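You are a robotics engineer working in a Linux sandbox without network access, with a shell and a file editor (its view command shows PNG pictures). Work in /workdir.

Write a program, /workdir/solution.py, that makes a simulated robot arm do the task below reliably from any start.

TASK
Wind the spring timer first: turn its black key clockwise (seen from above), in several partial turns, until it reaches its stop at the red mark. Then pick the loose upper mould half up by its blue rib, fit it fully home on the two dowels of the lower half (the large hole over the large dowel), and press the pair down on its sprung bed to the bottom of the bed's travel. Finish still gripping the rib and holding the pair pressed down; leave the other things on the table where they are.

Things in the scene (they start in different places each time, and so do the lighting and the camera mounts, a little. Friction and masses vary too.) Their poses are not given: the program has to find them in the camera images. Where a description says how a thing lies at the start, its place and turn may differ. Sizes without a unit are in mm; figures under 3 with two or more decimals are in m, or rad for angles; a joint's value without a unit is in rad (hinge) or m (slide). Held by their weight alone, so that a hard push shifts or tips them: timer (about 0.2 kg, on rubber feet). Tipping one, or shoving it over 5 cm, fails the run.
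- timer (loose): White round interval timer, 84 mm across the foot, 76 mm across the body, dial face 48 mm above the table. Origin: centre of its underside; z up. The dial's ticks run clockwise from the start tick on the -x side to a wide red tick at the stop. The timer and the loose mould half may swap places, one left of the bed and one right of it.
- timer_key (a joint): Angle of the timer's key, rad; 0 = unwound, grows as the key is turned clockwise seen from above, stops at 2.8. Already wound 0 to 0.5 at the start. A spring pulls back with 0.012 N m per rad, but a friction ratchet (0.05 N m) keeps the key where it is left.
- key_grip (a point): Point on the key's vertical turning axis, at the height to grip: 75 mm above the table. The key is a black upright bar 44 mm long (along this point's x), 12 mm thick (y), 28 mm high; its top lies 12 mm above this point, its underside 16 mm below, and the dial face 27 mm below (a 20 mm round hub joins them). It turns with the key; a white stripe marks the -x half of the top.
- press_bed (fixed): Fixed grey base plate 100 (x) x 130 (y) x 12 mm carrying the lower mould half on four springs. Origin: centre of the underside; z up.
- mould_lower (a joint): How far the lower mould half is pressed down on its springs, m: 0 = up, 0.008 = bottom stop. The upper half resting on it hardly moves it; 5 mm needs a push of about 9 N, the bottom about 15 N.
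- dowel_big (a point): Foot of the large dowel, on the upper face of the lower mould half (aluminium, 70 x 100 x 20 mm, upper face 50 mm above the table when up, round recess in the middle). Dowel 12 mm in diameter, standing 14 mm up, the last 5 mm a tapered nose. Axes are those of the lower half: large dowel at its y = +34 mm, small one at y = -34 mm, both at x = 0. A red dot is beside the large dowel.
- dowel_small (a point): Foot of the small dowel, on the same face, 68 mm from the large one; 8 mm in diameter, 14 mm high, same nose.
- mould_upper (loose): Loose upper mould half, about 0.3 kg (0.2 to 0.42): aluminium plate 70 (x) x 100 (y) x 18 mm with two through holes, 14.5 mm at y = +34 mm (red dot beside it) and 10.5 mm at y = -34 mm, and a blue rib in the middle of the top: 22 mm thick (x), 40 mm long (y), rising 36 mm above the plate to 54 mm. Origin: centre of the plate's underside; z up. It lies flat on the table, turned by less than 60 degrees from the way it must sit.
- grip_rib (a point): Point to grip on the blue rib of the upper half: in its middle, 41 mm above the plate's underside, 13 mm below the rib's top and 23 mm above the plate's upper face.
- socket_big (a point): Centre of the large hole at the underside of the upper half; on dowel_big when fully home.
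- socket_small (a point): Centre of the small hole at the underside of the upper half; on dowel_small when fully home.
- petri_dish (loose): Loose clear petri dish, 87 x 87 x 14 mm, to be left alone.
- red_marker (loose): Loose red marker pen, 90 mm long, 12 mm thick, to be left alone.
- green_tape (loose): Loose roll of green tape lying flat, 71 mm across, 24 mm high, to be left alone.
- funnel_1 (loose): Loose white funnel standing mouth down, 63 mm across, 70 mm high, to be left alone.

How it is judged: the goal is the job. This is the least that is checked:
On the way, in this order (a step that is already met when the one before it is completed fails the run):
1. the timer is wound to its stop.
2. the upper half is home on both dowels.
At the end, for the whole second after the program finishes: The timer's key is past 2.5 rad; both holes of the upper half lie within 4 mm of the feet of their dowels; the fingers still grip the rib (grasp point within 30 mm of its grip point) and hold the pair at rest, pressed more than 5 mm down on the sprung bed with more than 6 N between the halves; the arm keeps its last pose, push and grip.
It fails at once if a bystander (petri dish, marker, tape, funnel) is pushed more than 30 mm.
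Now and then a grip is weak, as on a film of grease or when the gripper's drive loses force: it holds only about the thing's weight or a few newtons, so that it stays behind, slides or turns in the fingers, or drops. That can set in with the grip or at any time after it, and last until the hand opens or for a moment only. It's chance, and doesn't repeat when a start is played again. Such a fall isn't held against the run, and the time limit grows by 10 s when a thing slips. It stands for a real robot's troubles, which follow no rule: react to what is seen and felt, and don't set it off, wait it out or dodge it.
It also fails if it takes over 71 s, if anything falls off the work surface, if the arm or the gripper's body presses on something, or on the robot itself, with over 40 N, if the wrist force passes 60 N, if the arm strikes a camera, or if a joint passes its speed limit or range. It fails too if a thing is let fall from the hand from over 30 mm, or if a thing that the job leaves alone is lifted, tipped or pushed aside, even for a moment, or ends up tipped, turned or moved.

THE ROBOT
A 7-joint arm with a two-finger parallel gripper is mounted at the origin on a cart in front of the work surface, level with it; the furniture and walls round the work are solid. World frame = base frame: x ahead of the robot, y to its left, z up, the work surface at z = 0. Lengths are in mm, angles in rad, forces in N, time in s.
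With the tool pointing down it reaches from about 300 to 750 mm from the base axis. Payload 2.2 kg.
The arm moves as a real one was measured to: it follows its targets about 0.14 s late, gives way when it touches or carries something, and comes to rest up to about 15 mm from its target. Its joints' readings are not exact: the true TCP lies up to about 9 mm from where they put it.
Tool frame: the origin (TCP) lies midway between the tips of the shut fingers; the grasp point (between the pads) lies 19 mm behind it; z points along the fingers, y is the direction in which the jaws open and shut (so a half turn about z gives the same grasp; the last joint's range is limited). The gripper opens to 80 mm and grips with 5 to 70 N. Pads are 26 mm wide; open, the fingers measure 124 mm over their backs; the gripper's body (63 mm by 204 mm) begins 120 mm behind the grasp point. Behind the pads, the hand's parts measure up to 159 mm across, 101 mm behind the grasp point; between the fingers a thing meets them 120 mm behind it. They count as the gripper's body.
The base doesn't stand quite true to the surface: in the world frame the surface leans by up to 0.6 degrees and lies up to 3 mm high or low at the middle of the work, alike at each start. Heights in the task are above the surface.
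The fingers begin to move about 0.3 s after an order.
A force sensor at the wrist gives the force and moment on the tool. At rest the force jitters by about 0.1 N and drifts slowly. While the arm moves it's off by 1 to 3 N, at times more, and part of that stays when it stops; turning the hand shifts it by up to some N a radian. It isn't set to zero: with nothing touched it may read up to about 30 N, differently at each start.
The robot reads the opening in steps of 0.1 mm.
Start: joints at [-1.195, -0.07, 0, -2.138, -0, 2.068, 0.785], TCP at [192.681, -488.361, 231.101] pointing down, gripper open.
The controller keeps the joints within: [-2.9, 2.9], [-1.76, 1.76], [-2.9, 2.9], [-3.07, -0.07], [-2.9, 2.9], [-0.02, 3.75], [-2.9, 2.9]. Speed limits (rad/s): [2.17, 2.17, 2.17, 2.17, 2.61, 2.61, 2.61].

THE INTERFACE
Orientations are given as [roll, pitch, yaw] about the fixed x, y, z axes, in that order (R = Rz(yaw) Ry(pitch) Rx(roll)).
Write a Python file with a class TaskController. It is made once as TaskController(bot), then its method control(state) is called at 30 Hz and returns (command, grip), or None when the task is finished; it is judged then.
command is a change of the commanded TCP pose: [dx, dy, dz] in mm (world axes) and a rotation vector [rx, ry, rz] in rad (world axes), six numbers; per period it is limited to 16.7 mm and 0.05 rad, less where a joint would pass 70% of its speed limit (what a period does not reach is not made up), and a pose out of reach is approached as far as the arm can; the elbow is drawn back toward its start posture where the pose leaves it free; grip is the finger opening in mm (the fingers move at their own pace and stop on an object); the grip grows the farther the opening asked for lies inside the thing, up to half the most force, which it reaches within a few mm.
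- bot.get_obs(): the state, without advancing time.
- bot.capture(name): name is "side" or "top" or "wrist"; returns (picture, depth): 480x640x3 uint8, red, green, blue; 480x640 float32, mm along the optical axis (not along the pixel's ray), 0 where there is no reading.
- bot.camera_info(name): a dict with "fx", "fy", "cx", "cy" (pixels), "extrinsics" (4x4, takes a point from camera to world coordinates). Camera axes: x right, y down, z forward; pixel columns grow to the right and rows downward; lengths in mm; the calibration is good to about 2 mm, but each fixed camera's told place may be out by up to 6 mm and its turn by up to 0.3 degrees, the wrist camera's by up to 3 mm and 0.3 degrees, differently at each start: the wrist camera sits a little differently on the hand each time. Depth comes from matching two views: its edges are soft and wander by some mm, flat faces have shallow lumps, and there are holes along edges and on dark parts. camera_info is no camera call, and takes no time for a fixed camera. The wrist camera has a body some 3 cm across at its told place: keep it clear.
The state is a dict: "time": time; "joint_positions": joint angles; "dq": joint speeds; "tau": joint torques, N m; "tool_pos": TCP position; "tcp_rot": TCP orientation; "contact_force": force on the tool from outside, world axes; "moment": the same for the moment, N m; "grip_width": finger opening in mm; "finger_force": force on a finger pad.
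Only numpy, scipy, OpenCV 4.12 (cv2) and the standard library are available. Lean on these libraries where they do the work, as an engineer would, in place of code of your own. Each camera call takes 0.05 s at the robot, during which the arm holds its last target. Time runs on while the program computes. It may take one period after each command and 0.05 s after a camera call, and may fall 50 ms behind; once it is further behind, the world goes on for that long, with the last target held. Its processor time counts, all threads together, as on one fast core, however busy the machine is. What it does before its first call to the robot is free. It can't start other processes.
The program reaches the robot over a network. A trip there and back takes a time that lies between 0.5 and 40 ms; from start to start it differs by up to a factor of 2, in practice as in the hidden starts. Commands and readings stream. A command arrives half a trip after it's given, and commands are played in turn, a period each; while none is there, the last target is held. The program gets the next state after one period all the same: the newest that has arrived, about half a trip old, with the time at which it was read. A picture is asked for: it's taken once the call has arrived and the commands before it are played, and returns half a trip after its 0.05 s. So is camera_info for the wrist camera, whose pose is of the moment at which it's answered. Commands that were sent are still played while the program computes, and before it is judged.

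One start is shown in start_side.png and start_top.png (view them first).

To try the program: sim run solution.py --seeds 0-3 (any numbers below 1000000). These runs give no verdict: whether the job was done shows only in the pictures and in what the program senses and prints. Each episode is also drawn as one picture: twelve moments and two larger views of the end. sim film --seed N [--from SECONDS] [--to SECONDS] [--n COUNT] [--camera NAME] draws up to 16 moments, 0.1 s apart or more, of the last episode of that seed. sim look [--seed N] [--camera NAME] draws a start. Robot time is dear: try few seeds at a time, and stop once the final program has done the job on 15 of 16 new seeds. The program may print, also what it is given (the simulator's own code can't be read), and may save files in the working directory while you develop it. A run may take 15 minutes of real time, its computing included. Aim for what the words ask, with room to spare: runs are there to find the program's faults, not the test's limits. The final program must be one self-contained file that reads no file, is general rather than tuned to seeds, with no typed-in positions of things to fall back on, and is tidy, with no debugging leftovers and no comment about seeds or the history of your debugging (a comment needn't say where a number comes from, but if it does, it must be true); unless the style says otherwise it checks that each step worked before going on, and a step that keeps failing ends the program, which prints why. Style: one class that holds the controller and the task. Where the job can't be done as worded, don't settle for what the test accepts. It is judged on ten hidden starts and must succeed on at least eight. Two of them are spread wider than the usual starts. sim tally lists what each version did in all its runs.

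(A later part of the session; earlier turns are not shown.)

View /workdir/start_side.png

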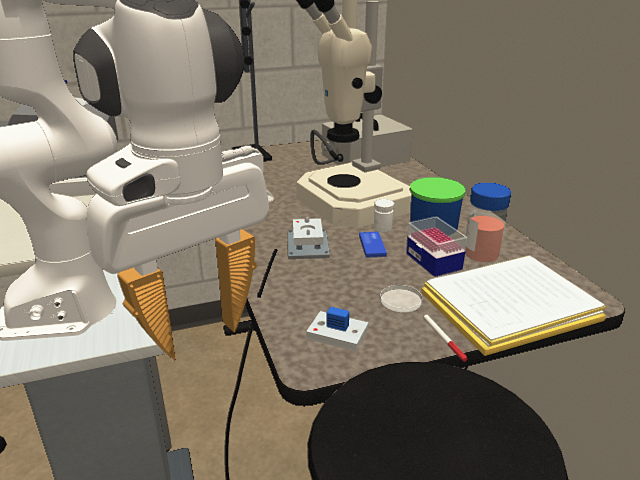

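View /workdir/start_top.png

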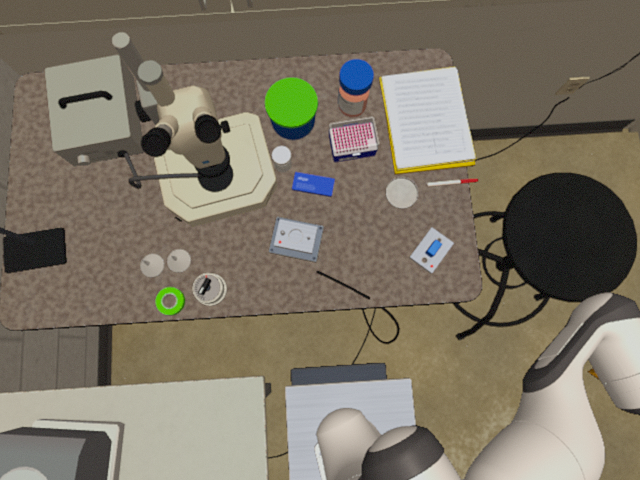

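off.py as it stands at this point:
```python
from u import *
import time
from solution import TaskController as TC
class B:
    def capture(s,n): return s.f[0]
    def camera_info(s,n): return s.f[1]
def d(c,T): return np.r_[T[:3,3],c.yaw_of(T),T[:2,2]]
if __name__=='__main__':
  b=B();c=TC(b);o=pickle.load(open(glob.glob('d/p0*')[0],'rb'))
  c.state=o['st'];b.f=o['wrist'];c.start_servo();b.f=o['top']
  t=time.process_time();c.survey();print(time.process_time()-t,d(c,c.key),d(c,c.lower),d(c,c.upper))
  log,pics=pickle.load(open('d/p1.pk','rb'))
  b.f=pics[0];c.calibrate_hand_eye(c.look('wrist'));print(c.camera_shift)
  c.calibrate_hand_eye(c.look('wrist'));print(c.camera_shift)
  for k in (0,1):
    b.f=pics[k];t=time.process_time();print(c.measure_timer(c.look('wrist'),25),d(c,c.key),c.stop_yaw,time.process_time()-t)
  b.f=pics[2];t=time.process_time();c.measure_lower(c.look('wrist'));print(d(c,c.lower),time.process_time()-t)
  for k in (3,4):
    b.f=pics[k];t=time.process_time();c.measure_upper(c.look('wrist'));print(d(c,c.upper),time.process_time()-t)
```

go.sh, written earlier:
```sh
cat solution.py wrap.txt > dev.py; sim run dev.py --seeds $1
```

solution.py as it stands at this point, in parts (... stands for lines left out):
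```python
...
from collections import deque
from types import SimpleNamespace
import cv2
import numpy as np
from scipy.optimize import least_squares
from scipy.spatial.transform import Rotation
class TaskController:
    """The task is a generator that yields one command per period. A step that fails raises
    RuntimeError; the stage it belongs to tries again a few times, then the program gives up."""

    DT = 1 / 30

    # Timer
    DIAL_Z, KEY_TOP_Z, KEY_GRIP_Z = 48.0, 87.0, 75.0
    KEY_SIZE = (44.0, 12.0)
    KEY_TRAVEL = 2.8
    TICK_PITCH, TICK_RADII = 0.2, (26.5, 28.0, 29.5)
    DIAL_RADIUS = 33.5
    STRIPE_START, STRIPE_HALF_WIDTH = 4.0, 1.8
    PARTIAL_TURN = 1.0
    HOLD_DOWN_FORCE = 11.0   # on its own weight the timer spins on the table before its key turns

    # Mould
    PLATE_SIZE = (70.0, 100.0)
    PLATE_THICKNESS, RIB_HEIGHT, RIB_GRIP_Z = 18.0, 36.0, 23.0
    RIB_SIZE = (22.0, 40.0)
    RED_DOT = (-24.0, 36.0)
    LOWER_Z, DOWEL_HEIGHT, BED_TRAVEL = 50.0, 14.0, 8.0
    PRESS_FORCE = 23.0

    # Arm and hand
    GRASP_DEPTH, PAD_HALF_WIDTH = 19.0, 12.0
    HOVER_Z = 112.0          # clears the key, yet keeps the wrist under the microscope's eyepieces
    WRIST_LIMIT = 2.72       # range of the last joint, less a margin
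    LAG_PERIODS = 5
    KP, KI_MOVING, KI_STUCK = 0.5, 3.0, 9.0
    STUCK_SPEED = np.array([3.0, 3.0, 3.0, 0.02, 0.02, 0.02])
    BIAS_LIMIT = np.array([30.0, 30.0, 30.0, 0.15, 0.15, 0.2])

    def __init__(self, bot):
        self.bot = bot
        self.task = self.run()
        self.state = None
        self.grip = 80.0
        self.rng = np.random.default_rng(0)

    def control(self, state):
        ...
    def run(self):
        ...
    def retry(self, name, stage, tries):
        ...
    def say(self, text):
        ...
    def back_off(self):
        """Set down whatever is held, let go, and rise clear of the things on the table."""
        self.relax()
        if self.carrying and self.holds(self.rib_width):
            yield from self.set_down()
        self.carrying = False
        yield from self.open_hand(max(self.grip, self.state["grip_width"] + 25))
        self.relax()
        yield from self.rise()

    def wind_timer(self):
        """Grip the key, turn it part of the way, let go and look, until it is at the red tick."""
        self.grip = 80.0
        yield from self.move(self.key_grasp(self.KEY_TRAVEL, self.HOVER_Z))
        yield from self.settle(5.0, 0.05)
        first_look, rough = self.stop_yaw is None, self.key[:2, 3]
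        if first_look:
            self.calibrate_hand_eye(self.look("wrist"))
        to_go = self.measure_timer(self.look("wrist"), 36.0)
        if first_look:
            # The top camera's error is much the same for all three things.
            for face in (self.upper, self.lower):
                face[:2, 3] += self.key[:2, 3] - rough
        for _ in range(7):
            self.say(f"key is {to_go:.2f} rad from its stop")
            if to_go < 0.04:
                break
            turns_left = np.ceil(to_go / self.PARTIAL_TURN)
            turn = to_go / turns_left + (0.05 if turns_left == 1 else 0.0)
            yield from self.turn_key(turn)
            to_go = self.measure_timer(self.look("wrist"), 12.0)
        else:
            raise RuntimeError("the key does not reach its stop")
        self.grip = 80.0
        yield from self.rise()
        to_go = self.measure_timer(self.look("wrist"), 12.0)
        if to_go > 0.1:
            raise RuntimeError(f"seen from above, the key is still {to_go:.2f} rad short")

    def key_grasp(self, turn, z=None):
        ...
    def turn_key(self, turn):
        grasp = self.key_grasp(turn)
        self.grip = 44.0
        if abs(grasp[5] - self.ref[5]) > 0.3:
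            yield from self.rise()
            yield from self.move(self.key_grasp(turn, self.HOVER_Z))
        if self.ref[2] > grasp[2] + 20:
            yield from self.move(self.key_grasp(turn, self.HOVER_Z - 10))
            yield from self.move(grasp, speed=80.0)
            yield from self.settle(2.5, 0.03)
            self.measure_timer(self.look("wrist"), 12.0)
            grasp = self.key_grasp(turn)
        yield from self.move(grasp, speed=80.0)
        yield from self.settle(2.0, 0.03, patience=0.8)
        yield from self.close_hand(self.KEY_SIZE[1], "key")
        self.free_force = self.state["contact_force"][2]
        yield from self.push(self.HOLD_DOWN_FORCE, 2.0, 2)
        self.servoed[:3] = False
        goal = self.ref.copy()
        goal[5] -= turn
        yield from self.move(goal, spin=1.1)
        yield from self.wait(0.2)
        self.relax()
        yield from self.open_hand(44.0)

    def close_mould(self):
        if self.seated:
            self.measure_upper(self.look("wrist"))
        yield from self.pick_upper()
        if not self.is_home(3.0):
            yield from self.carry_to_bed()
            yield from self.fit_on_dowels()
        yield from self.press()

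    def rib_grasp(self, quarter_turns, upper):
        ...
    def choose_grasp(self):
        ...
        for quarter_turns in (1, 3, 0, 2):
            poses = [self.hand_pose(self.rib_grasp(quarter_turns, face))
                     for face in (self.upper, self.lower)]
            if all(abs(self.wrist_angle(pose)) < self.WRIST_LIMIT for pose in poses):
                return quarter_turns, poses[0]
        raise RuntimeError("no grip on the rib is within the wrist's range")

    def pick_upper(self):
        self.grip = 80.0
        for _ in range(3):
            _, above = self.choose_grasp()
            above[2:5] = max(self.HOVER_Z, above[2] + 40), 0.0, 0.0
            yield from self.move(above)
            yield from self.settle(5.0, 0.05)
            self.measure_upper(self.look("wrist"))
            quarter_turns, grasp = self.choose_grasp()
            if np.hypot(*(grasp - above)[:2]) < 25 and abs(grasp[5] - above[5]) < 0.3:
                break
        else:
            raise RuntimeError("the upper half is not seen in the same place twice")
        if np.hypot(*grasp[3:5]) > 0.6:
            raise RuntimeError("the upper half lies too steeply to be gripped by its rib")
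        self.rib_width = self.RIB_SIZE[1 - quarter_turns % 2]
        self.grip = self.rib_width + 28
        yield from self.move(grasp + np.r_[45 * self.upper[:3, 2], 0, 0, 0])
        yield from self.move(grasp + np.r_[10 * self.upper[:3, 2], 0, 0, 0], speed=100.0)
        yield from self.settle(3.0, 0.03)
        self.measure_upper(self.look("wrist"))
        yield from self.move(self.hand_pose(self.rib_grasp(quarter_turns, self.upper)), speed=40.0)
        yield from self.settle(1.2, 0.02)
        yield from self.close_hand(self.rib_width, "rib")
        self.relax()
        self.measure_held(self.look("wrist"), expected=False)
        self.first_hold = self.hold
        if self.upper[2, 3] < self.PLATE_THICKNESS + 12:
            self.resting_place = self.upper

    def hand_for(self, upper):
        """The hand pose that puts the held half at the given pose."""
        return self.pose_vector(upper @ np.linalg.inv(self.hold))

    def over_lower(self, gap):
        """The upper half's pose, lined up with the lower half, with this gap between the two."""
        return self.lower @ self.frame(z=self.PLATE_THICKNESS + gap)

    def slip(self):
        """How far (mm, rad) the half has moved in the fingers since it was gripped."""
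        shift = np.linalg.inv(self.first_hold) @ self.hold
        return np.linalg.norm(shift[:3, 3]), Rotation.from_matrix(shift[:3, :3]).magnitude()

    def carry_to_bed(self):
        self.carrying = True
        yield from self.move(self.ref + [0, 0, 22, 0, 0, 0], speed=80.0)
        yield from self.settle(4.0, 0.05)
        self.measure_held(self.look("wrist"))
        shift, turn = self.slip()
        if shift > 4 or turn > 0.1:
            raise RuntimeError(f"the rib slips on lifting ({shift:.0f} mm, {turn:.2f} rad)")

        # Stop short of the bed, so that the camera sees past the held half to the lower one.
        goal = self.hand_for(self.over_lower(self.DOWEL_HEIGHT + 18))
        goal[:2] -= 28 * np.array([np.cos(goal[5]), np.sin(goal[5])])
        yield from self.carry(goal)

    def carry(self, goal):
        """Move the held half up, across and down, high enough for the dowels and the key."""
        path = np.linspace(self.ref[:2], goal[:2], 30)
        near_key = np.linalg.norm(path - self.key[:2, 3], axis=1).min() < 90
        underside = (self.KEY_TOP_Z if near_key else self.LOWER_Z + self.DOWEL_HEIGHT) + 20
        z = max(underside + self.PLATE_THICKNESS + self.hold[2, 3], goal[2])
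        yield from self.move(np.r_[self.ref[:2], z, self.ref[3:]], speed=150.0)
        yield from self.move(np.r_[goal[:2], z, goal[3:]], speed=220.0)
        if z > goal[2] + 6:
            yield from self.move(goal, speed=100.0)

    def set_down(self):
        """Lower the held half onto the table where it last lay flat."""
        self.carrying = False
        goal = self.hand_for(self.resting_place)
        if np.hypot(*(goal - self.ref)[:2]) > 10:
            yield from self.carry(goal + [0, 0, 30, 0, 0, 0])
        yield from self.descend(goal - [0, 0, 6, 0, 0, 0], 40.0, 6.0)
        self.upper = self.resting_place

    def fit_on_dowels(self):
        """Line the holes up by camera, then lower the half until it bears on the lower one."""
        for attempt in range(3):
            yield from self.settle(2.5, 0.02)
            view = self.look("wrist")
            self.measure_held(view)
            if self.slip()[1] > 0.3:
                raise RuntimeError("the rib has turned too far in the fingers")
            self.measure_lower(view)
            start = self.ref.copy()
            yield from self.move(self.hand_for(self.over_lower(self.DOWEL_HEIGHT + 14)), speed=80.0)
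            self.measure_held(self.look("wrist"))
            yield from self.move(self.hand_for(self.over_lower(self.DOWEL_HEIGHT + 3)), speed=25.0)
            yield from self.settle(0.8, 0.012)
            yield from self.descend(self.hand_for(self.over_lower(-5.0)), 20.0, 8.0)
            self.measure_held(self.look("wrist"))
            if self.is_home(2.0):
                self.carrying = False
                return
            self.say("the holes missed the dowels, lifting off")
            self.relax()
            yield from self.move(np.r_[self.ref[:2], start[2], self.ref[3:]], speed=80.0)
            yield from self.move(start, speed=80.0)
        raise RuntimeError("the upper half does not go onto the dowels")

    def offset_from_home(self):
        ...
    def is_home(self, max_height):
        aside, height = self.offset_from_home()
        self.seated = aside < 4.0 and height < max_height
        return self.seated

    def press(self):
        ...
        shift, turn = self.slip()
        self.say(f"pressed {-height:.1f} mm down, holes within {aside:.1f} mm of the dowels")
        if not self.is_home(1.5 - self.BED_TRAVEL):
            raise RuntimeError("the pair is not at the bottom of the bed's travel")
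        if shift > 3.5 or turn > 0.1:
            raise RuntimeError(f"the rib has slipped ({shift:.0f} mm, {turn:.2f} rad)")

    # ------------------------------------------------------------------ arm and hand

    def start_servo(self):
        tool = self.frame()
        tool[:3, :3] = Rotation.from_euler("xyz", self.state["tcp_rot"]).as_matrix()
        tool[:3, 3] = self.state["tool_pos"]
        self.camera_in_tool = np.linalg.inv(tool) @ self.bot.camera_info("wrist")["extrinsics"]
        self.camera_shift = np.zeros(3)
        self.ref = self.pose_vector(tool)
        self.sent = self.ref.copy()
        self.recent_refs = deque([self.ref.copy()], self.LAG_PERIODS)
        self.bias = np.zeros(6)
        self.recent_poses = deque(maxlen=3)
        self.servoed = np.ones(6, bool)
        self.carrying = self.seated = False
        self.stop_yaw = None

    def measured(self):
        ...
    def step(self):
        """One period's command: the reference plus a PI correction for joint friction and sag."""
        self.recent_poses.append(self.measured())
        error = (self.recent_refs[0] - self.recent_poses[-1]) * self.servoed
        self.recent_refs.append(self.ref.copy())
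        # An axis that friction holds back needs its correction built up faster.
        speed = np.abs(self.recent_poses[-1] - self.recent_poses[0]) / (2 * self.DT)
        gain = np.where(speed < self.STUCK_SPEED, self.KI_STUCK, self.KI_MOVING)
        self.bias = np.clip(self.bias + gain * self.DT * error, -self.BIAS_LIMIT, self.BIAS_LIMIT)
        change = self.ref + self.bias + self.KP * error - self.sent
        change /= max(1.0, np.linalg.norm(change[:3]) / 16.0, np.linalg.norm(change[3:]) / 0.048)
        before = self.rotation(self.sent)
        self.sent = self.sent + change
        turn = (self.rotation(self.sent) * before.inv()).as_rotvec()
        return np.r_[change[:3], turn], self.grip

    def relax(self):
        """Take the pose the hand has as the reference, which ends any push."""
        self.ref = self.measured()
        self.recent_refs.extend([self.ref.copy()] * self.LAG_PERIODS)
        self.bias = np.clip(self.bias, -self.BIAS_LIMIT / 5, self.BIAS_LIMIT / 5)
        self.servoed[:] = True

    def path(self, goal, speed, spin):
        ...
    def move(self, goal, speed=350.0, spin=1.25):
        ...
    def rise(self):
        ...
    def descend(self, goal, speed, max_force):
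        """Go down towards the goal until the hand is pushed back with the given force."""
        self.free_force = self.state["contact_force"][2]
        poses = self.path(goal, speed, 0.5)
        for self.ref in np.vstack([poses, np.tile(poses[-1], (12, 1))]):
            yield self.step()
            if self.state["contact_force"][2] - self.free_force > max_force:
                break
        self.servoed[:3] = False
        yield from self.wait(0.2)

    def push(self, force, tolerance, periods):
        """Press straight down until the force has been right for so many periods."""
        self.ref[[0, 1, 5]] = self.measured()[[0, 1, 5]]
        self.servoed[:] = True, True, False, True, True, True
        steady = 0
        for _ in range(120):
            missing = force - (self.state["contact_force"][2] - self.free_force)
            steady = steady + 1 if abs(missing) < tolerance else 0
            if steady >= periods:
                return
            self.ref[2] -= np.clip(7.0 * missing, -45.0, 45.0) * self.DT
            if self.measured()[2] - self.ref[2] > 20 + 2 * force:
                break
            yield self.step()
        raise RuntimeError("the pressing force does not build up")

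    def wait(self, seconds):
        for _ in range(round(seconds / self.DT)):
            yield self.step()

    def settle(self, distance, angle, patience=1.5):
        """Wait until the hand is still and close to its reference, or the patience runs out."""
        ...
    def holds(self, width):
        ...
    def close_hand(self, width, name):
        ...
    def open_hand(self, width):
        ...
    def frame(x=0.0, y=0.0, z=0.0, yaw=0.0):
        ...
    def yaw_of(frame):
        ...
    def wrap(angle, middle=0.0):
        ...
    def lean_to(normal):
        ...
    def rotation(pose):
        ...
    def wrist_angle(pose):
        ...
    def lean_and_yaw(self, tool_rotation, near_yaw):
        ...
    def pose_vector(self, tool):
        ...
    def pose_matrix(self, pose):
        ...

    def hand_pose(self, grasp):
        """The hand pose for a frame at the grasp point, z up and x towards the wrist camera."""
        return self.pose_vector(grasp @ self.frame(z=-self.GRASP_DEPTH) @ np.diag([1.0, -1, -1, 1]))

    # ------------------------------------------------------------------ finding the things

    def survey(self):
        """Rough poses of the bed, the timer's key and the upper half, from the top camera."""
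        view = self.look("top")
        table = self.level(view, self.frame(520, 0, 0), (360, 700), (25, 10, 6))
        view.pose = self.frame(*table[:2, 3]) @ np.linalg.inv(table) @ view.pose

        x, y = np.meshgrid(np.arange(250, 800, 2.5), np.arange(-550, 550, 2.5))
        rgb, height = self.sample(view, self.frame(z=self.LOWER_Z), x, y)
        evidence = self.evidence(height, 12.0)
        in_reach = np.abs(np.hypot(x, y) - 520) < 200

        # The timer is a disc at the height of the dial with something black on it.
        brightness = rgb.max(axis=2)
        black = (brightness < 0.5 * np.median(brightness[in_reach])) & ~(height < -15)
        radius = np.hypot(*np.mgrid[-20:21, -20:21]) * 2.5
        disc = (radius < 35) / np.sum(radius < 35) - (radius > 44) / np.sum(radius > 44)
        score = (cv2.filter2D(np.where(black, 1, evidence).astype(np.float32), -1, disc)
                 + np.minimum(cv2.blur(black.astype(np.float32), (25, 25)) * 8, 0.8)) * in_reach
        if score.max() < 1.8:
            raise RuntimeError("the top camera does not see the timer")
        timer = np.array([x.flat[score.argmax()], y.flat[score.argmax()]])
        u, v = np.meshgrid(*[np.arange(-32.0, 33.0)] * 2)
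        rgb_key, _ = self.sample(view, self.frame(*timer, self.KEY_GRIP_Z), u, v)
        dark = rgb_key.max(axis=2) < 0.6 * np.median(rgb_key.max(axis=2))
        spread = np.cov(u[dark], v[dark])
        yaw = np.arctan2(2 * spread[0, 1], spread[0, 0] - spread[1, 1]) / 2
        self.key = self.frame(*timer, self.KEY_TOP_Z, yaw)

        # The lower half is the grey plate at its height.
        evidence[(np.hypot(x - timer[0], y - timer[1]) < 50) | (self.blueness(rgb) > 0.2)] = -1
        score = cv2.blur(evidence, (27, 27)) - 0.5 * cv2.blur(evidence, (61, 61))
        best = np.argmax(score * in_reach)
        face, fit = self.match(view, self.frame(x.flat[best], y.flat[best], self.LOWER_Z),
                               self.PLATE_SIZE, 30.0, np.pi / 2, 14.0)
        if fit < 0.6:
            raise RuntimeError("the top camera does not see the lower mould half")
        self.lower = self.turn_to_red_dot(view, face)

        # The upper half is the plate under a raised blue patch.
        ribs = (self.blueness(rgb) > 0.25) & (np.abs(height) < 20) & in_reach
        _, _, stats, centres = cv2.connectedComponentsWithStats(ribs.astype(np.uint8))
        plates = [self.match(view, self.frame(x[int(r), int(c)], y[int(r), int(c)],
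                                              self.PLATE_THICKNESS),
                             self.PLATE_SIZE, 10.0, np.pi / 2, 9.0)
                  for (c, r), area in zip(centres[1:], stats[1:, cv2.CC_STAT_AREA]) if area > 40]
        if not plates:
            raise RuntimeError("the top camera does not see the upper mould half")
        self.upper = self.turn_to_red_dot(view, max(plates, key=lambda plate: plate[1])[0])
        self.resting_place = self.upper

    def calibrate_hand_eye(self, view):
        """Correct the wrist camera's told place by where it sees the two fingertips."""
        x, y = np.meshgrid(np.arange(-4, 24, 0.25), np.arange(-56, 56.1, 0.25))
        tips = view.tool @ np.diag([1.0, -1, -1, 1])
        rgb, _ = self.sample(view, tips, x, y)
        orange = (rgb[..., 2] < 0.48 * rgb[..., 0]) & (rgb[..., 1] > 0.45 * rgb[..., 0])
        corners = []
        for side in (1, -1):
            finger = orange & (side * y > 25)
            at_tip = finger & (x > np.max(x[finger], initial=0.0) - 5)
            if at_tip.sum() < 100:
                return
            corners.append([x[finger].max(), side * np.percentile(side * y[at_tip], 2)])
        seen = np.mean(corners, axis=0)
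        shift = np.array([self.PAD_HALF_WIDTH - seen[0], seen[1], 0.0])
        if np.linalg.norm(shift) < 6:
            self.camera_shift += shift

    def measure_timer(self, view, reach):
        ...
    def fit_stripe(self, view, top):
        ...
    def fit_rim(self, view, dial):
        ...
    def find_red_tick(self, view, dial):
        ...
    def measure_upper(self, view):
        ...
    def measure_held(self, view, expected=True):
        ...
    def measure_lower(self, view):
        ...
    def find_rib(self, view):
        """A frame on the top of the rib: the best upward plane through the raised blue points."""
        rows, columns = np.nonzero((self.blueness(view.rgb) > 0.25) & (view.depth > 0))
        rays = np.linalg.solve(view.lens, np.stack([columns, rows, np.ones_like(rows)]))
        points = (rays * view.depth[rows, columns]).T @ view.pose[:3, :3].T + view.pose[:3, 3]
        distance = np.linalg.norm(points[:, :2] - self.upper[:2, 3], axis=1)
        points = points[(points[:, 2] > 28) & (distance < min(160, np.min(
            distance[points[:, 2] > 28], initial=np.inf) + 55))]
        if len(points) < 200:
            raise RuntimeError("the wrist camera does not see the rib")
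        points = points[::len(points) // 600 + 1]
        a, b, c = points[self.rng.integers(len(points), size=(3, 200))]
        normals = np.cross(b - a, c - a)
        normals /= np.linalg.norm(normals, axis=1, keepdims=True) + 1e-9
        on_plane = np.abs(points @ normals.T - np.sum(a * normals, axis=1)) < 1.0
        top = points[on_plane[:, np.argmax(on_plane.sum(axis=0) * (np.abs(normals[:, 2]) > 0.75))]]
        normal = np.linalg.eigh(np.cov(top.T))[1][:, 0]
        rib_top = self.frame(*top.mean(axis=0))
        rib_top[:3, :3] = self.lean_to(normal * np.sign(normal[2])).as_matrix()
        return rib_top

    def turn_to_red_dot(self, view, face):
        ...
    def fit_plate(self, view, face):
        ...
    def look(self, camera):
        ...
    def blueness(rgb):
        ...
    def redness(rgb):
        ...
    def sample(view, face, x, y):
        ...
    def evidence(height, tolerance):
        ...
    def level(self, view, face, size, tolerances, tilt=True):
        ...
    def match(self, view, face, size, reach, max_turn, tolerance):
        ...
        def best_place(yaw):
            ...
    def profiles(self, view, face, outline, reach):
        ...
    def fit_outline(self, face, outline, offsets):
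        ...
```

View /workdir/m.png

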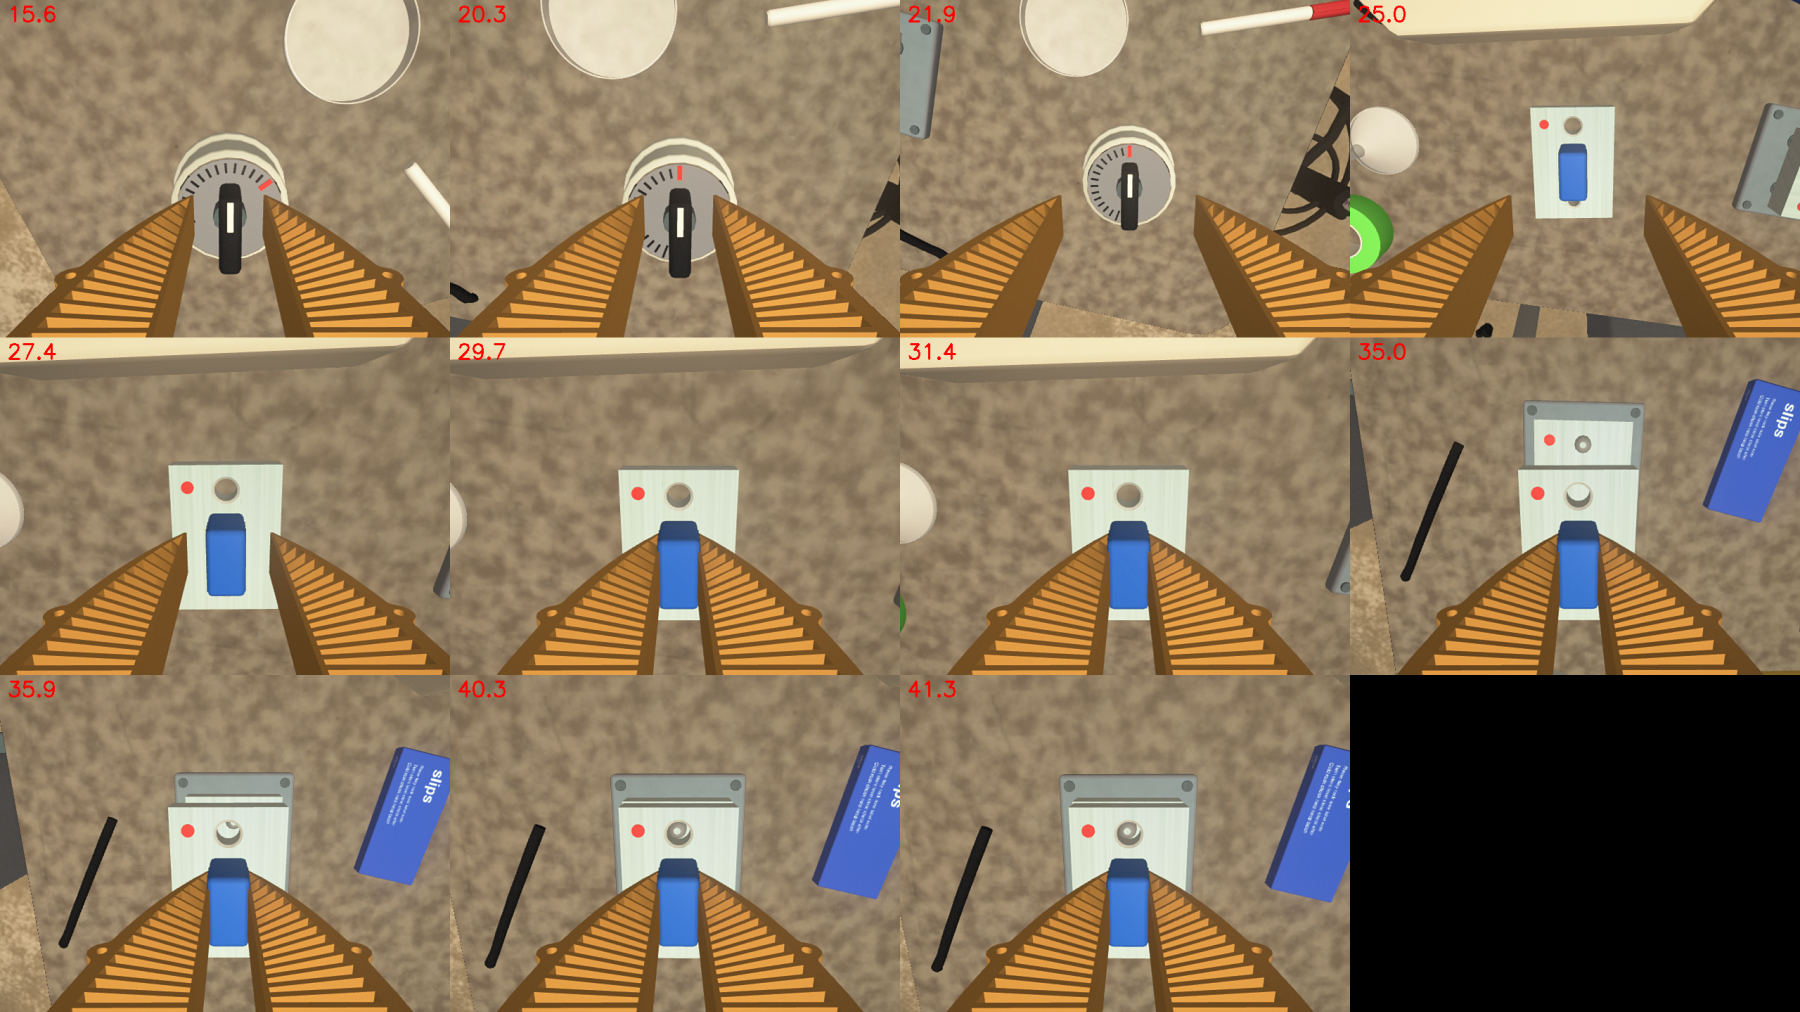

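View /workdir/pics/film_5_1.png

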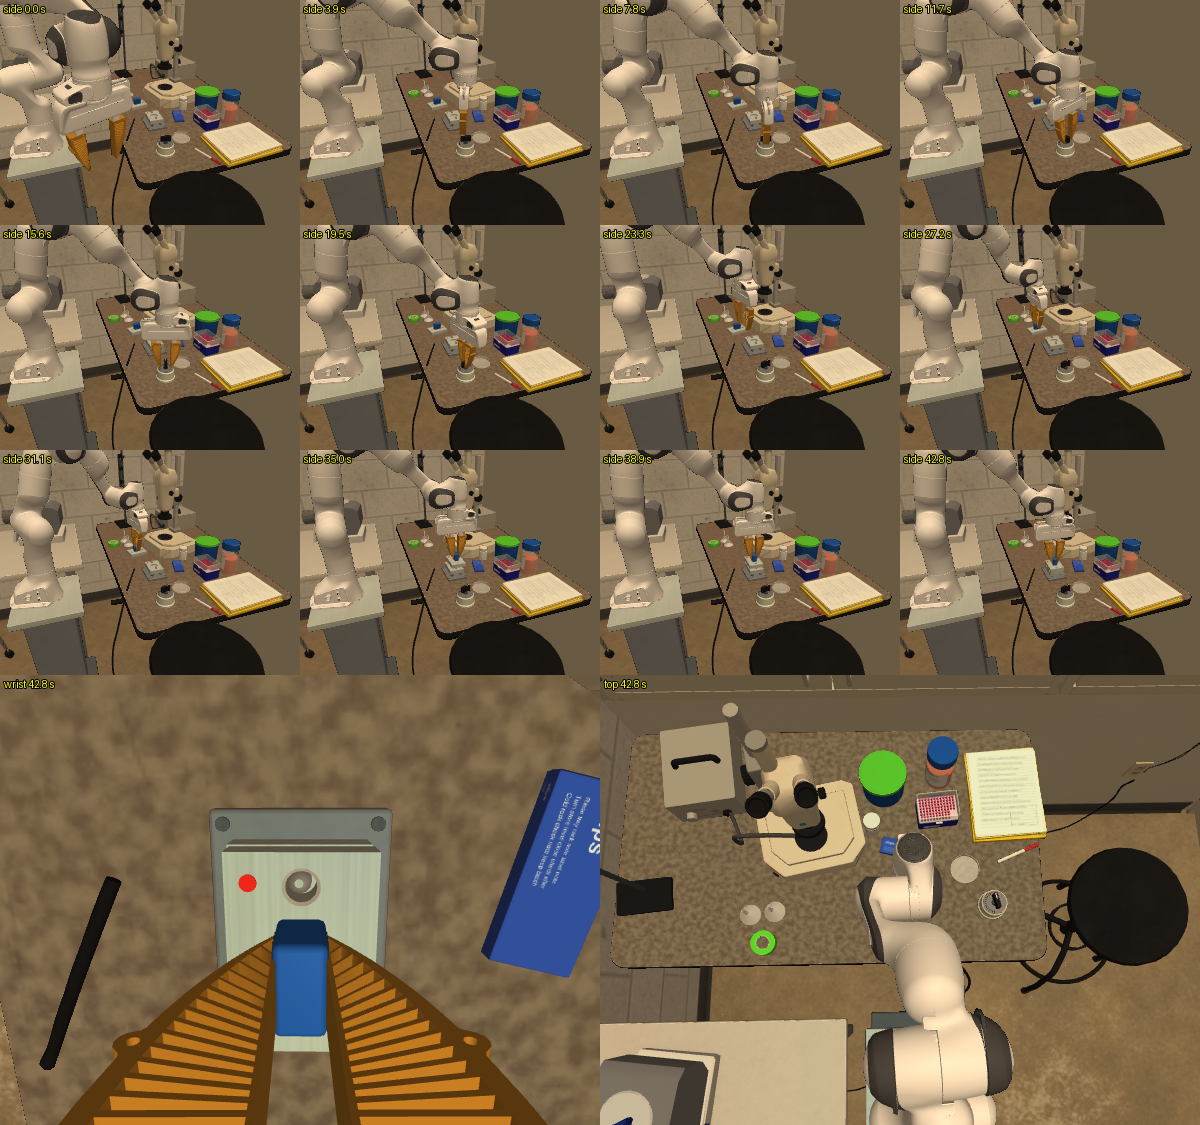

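```bash
cd /workdir; python3 - <<'E'
s=open('solution.py').read()
def R(a,b):
    global s
    assert s.count(a)==1,a
    s=s.replace(a,b)
def B(a,b,new):
    global s
    i=s.index(a);j=s.index(b,i);s=s[:i]+new+s[j:]
R("    DIAL_Z, KEY_TOP_Z, KEY_GRIP_Z = 48.0, 87.0, 75.0\n","    DIAL_Z, KEY_TOP_Z = 48.0, 87.0\n    KEY_GRIP_Z = 80.0        # keeps the fingertips off the hub under the key\n")
R("HOLD_DOWN_FORCE = 11.0","HOLD_DOWN_FORCE = 12.0")
R("    KP, KI_MOVING, KI_STUCK = 0.5, 3.0, 9.0\n","    KP, KI = 0.5, 3.0\n    KI_STUCK = np.array([7.0, 3.0, 7.0, 4.0, 4.0, 6.0])\n")
B("        # An axis that friction","        change /= max",'''        # An axis that friction holds still needs its correction built up faster.
        speed = np.abs(self.recent_poses[-1] - self.recent_poses[0]) / (2 * self.DT)
        stuck_error = np.clip(error, -self.STUCK_ERROR, self.STUCK_ERROR) * (speed < self.STUCK_SPEED)
        self.bias += (self.KI * error + self.KI_STUCK * stuck_error) * self.DT
        self.bias = np.clip(self.bias, -self.BIAS_LIMIT, self.BIAS_LIMIT)
        change = self.ref + self.bias + self.KP * error - self.sent
        if self.push_force:
            # The arm is a soft spring: the force follows how far the target lies below the hand.
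            rate = np.clip(7.0 * (self.push_force - self.pushed_back()), -45.0, 45.0)
            self.push_depth = np.clip(self.push_depth + rate * self.DT, 0.0, 20 + 2 * self.push_force)
            change[2] -= self.push_depth
''')
R("    STUCK_SPEED =","    STUCK_ERROR = np.array([3.0, 3.0, 3.0, 0.02, 0.02, 0.02])\n    STUCK_SPEED =")
R('''        self.servoed[:] = True

    def path''','''        self.servoed[:] = True
        self.push_force = self.push_depth = 0.0

    def pushed_back(self):
        """The upward force on the hand since the last contact began."""
        return self.state["contact_force"][2] - self.free_force

    def path''')
R("        self.carrying = self.seated = False\n        self.stop_yaw = None\n","        self.push_force = self.push_depth = 0.0\n        self.start_position = self.ref[:3].copy()\n")
R("        self.rng = np.random","        self.carrying = False\n        self.stop_yaw = None\n        self.rng = np.random")
R('''if self.state["contact_force"][2] - self.free_force > max_force:''',"if self.pushed_back() > max_force:")
B("    def push(self","    def wait(self",'''    def push(self, force, periods):
        """Press straight down, and keep doing so; return once the force has held for a while."""
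        self.ref[[0, 1, 5]] = self.measured()[[0, 1, 5]]
        self.servoed[:] = True, True, False, True, True, True
        self.push_force = force
        steady = 0
        for _ in range(100):
            yield self.step()
            steady = steady + 1 if abs(self.pushed_back() - force) < 2.0 else 0
            if steady >= periods:
                return
        raise RuntimeError("the pressing force does not build up")

''')
R('''        self.free_force = self.state["contact_force"][2]
        yield from self.push(self.HOLD_DOWN_FORCE, 2.0, 2)''','''        yield from self.push(self.HOLD_DOWN_FORCE, 1)''')
R('''        self.servoed[:] = True
        if not self.holds(width):''','''        self.servoed[:] = True
        self.free_force = self.state["contact_force"][2]
        if not self.holds(width):''')
R('''        yield from self.wait(0.2)
        self.relax()
        yield from self.open_hand(44.0)''','''        yield from self.wait(0.2)
        self.relax()
        yield from self.open_hand(self.state["grip_width"] + 30)''')
R('''        grasp = self.key_grasp(turn)
        self.grip = 44.0
        if abs(grasp[5] - self.ref[5]) > 0.3:
            yield from self.rise()
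            yield from self.move(self.key_grasp(turn, self.HOVER_Z))
        if self.ref[2] > grasp[2] + 20:
            yield from self.move(self.key_grasp(turn, self.HOVER_Z - 10))
            yield from self.move(grasp, speed=80.0)
            yield from self.settle(2.5, 0.03)
            self.measure_timer(self.look("wrist"), 12.0)
            grasp = self.key_grasp(turn)
        yield from self.move(grasp, speed=80.0)
        yield from self.settle(2.0, 0.03, patience=0.8)
''','''        grasp = self.key_grasp(turn)
        if abs(grasp[5] - self.ref[5]) > 0.4 and self.ref[2] < self.HOVER_Z - 10:
            yield from self.rise()
        self.grip = 44.0
        if self.ref[2] > self.HOVER_Z - 10:
            yield from self.move(self.key_grasp(turn, self.HOVER_Z - 10))
        yield from self.move(grasp, speed=80.0)
        yield from self.settle(2.5, 0.03, patience=1.0)
''')
R("if to_go < 0.04:","if to_go < 0.06:");R("(0.05 if turns_left","(0.07 if turns_left")
R('''        if self.seated:
            self.measure_upper(self.look("wrist"))
''','')
B("    def pick_upper(self)","    def hand_for(",'''    def pick_upper(self):
        self.grip = 80.0
        for attempt in range(4):
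            _, above = self.choose_grasp()
            above[2:5] = max(self.HOVER_Z, above[2] + 35), 0.0, 0.0
            yield from self.move(above)
            yield from self.settle(6.0, 0.05)
            try:
                self.measure_upper(self.look("wrist"))
            except RuntimeError:
                if attempt:
                    raise
                self.say("the upper half is not under the hand, clearing the top camera's view")
                yield from self.move(np.r_[self.start_position, 0, 0, min(self.ref[5], 0.0)])
                self.survey_upper(self.table_view())
                continue
            self.quarter_turns, grasp = self.choose_grasp()
            if np.hypot(*(grasp - above)[:2]) < 40 and abs(grasp[5] - above[5]) < 0.4:
                break
        else:
            raise RuntimeError("the upper half is not seen in the same place twice")
        self.rib_width = self.RIB_SIZE[1 - self.quarter_turns % 2]
        self.grip = self.rib_width + 28
        up = np.r_[self.upper[:3, 2], 0, 0, 0]
        yield from self.move(grasp + 55 * up, speed=150.0)
        yield from self.move(grasp + 10 * up, speed=80.0)
        yield from self.grip_rib()
        if self.upper[2, 3] < self.PLATE_THICKNESS + 10 and self.upper[2, 2] > np.cos(0.06):
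            self.resting_place = self.upper

    def grip_rib(self):
        """With the open fingers already round the rib: look, centre them on it and close them."""
        yield from self.settle(8.0, 0.05)
        self.measure_upper(self.look("wrist"))
        grasp = self.hand_pose(self.rib_grasp(self.quarter_turns, self.upper))
        yield from self.move(grasp, speed=40.0)
        yield from self.settle(2.0, 0.02)
        yield from self.close_hand(self.rib_width, "rib")
        self.relax()
        self.measure_held(self.look("wrist"), expected=False)
        self.first_hold = self.hold

''')
R('''        yield from self.settle(4.0, 0.05)
        self.measure_held''','''        yield from self.settle(8.0, 0.05)
        self.measure_held''')
R('''        z = max(underside + self.PLATE_THICKNESS + self.hold[2, 3], goal[2])
''','''        hanging = self.PLATE_THICKNESS + self.hold[2, 3] + 60 * np.hypot(*self.upper[:2, 2])
        z = max(underside + hanging, goal[2])
''')
B("        for attempt in range(3):\n            yield from self.settle(2.5","            yield from self.descend(self.hand_for",'''        for _ in range(3):
            yield from self.settle(5.0, 0.03)
            view = self.look("wrist")
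            self.measure_held(view)
            if self.slip()[1] > 0.3:
                raise RuntimeError("the rib has turned too far in the fingers")
            self.measure_lower(view)
            start = self.ref.copy()
            yield from self.move(self.hand_for(self.over_lower(self.DOWEL_HEIGHT + 18)), speed=80.0)
            yield from self.settle(3.0, 0.02, patience=0.6)
            self.measure_held(self.look("wrist"))
            # One unbroken descent: each stop and start lets joint friction pull the hand aside.
            yield from self.move(self.hand_for(self.over_lower(self.DOWEL_HEIGHT + 12)), speed=25.0)
''')
B("        self.seated = aside","    # ------------------------------------------------------------------ arm and hand",'''        return aside < 4.0 and height < max_height

    def grip_is_sound(self):
        shift, turn = self.slip()
        return (shift < 2.0 and turn < 0.08 and self.holds(self.rib_width)
                and self.state["finger_force"] > self.FIRM_GRIP)

    def press(self):
        """Push well past the force of the springs, and check the bed's travel and the grip."""
        for _ in range(3):
            if not self.grip_is_sound():
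                self.say("the grip on the rib has given way, gripping it afresh")
                self.relax()
                yield from self.open_hand(self.rib_width + 20)
                yield from self.move(self.ref + [0, 0, 10, 0, 0, 0], speed=60.0)
                yield from self.grip_rib()
            yield from self.push(self.PRESS_FORCE, 10)
            self.measure_held(self.look("wrist"))
            yield self.step()
            if self.grip_is_sound():
                break
        else:
            raise RuntimeError("the grip keeps giving way under the push")
        aside, height = self.offset_from_home()
        self.say(f"pressed {-height:.1f} mm down, holes within {aside:.1f} mm of the dowels")
        if not self.is_home(2.0 - self.BED_TRAVEL):
            raise RuntimeError("the pair is not at the bottom of the bed's travel")

''')
R("    HOVER_Z =","    FIRM_GRIP = 15.0\n    HOVER_Z =")
B("    def survey(self)","    def calibrate_hand_eye",'''    def survey(self):
        """Rough poses of the timer's key and the two mould halves, from the top camera."""
        table = self.table_view()
        self.survey_timer(table)
        self.survey_lower(table)
        self.survey_upper(table)
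        self.resting_place = self.upper

    def table_view(self):
        """The top camera's picture as a map, in 2.5 mm cells, at the height of the three things."""
        view = self.look("top")
        surface = self.level(view, self.frame(520, 0, 0), (360, 700), (25, 10, 6))
        view.pose = self.frame(*surface[:2, 3]) @ np.linalg.inv(surface) @ view.pose
        x, y = np.meshgrid(np.arange(250, 800, 2.5), np.arange(-550, 550, 2.5))
        rgb, height = self.sample(view, self.frame(z=self.LOWER_Z), x, y)
        return SimpleNamespace(view=view, x=x, y=y, rgb=rgb, height=height,
                               in_reach=np.abs(np.hypot(x, y) - 520) < 200)

    def survey_timer(self, table):
        """The timer is a disc at the height of the dial with something black on it."""
        brightness = table.rgb.max(axis=2)
        black = (brightness < 0.5 * np.median(brightness[table.in_reach])) & ~(table.height < -15)
        evidence = np.where(black, np.float32(1), self.evidence(table.height, 12.0))
        radius = np.hypot(*np.mgrid[-20:21, -20:21]) * 2.5
        disc = (radius < 35) / np.sum(radius < 35) - (radius > 44) / np.sum(radius > 44)
        blackness = np.minimum(8 * cv2.blur(black.astype(np.float32), (25, 25)), 0.8)
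        score = (cv2.filter2D(evidence, -1, disc) + blackness) * table.in_reach
        if score.max() < 1.8:
            raise RuntimeError("the top camera does not see the timer")
        centre = table.x.flat[score.argmax()], table.y.flat[score.argmax()]
        x, y = np.meshgrid(*[np.arange(-32.0, 33.0)] * 2)
        brightness = self.sample(table.view, self.frame(*centre, self.KEY_GRIP_Z), x, y)[0].max(axis=2)
        key = brightness < 0.6 * np.median(brightness)
        spread = np.cov(x[key], y[key])
        yaw = np.arctan2(2 * spread[0, 1], spread[0, 0] - spread[1, 1]) / 2
        self.key = self.frame(*centre, self.KEY_TOP_Z, yaw)

    def survey_lower(self, table):
        """The lower half is the plate at its height that is neither the timer nor blue."""
        evidence = self.evidence(table.height, 12.0)
        timer = np.hypot(table.x - self.key[0, 3], table.y - self.key[1, 3]) < 50
        evidence[timer | (self.blueness(table.rgb) > 0.2)] = -1
        score = cv2.blur(evidence, (27, 27)) - 0.5 * cv2.blur(evidence, (61, 61))
        best = np.argmax(score * table.in_reach)
        face = self.frame(table.x.flat[best], table.y.flat[best], self.LOWER_Z)
        face, fit = self.match(table.view, face, self.PLATE_SIZE, 30.0, np.pi / 2, 14.0)
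        if fit < 0.6:
            raise RuntimeError("the top camera does not see the lower mould half")
        self.lower = self.turn_to_red_dot(table.view, face)

    def survey_upper(self, table):
        """The upper half is the plate under a raised blue patch."""
        ribs = (self.blueness(table.rgb) > 0.25) & (table.height > -20) & table.in_reach
        _, labels, stats, _ = cv2.connectedComponentsWithStats(ribs.astype(np.uint8))
        plates = []
        for label in np.flatnonzero(stats[1:, cv2.CC_STAT_AREA] > 40) + 1:
            rib = labels == label
            face = self.frame(table.x[rib].mean(), table.y[rib].mean(), self.PLATE_THICKNESS)
            plates.append(self.match(table.view, face, self.PLATE_SIZE, 10.0, np.pi / 2, 9.0))
        if not plates:
            raise RuntimeError("the top camera does not see the upper mould half")
        self.upper = self.turn_to_red_dot(table.view, max(plates, key=lambda plate: plate[1])[0])

''')
R("np.abs(normals[:, 2]) > 0.75","np.abs(normals[:, 2]) > 0.7")
open('solution.py','w').write(s)
E
OMP_NUM_THREADS=1 python3 off.py | head -1; sh go.sh 10-13
```

```text
0.2819333580000001 [ 492.5   -202.5     87.      -0.381    0.       0.   ] [522.5    37.5    50.      0.042   0.      0.   ] [494.471 260.942  18.     -1.456   0.      0.   ]
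seed 10: ran (50.74 s, 0.95 s of it while the program computed)
  peaks (forces smoothed over 0.04 s; joint_speed as a share of its limit): {'wrist_N': 19.82, 'joint_speed': 0.49}
  printed:
    [  4.5 s] key is 2.43 rad from its stop
    [ 13.1 s] key is 1.61 rad from its stop
    [ 17.4 s] key is 0.79 rad from its stop
    [ 27.7 s] key is -0.01 rad from its stop
    [ 49.4 s] pressed 8.3 mm down, holes within 1.0 mm of the dowels
    [ 49.4 s] done: timer wound, mould closed and held pressed down
    d/r_1799218604584986539.pk
seed 11: ran (40.13 s, 0.92 s of it while the program computed)
  peaks (forces smoothed over 0.04 s; joint_speed as a share of its limit): {'wrist_N': 21.72, 'joint_speed': 0.61}
  printed:
    [  4.8 s] key is 2.68 rad from its stop
    [ 10.9 s] key is 1.77 rad from its stop
    [ 15.9 s] key is 0.87 rad from its stop
    [ 20.0 s] key is 0.00 rad from its stop
    [ 38.8 s] pressed 7.3 mm down, holes within 0.3 mm of the dowels
    [ 38.8 s] done: timer wound, mould closed and held pressed down
    d/r_1799218593905545617.pk
seed 12: ran (42.08 s, 0.97 s of it while the program computed)
  peaks (forces smoothed over 0.04 s; joint_speed as a share of its limit): {'wrist_N': 19.69, 'joint_speed': 0.43}
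  printed:
    [  4.2 s] key is 2.68 rad from its stop
    [ 10.2 s] key is 1.76 rad from its stop
    [ 14.4 s] key is 0.87 rad from its stop
    [ 18.4 s] key is -0.01 rad from its stop
    [ 40.7 s] pressed 8.4 mm down, holes within 0.8 mm of the dowels
    [ 40.7 s] done: timer wound, mould closed and held pressed down
    d/r_1799218590725412645.pk
seed 13: ran (39.13 s, 0.92 s of it while the program computed)
  peaks (forces smoothed over 0.04 s; joint_speed as a share of its limit): {'wrist_N': 21.31, 'joint_speed': 0.42}
  printed:
    [  4.2 s] key is 2.58 rad from its stop
    [  9.7 s] key is 1.71 rad from its stop
    [ 13.6 s] key is 0.86 rad from its stop
    [ 17.6 s] key is 0.00 rad from its stop
    [ 37.8 s] pressed 8.3 mm down, holes within 0.6 mm of the dowels
    [ 37.8 s] done: timer wound, mould closed and held pressed down
    d/r_1799218590928799473.pk
seed 10 drawn, picture: /workdir/pics/film_9_10.png
seed 11 drawn, picture: /workdir/pics/film_9_11.png
seed 12 drawn, picture: /workdir/pics/film_9_12.png
seed 13 drawn, picture: /workdir/pics/film_9_13.png
4 run
```

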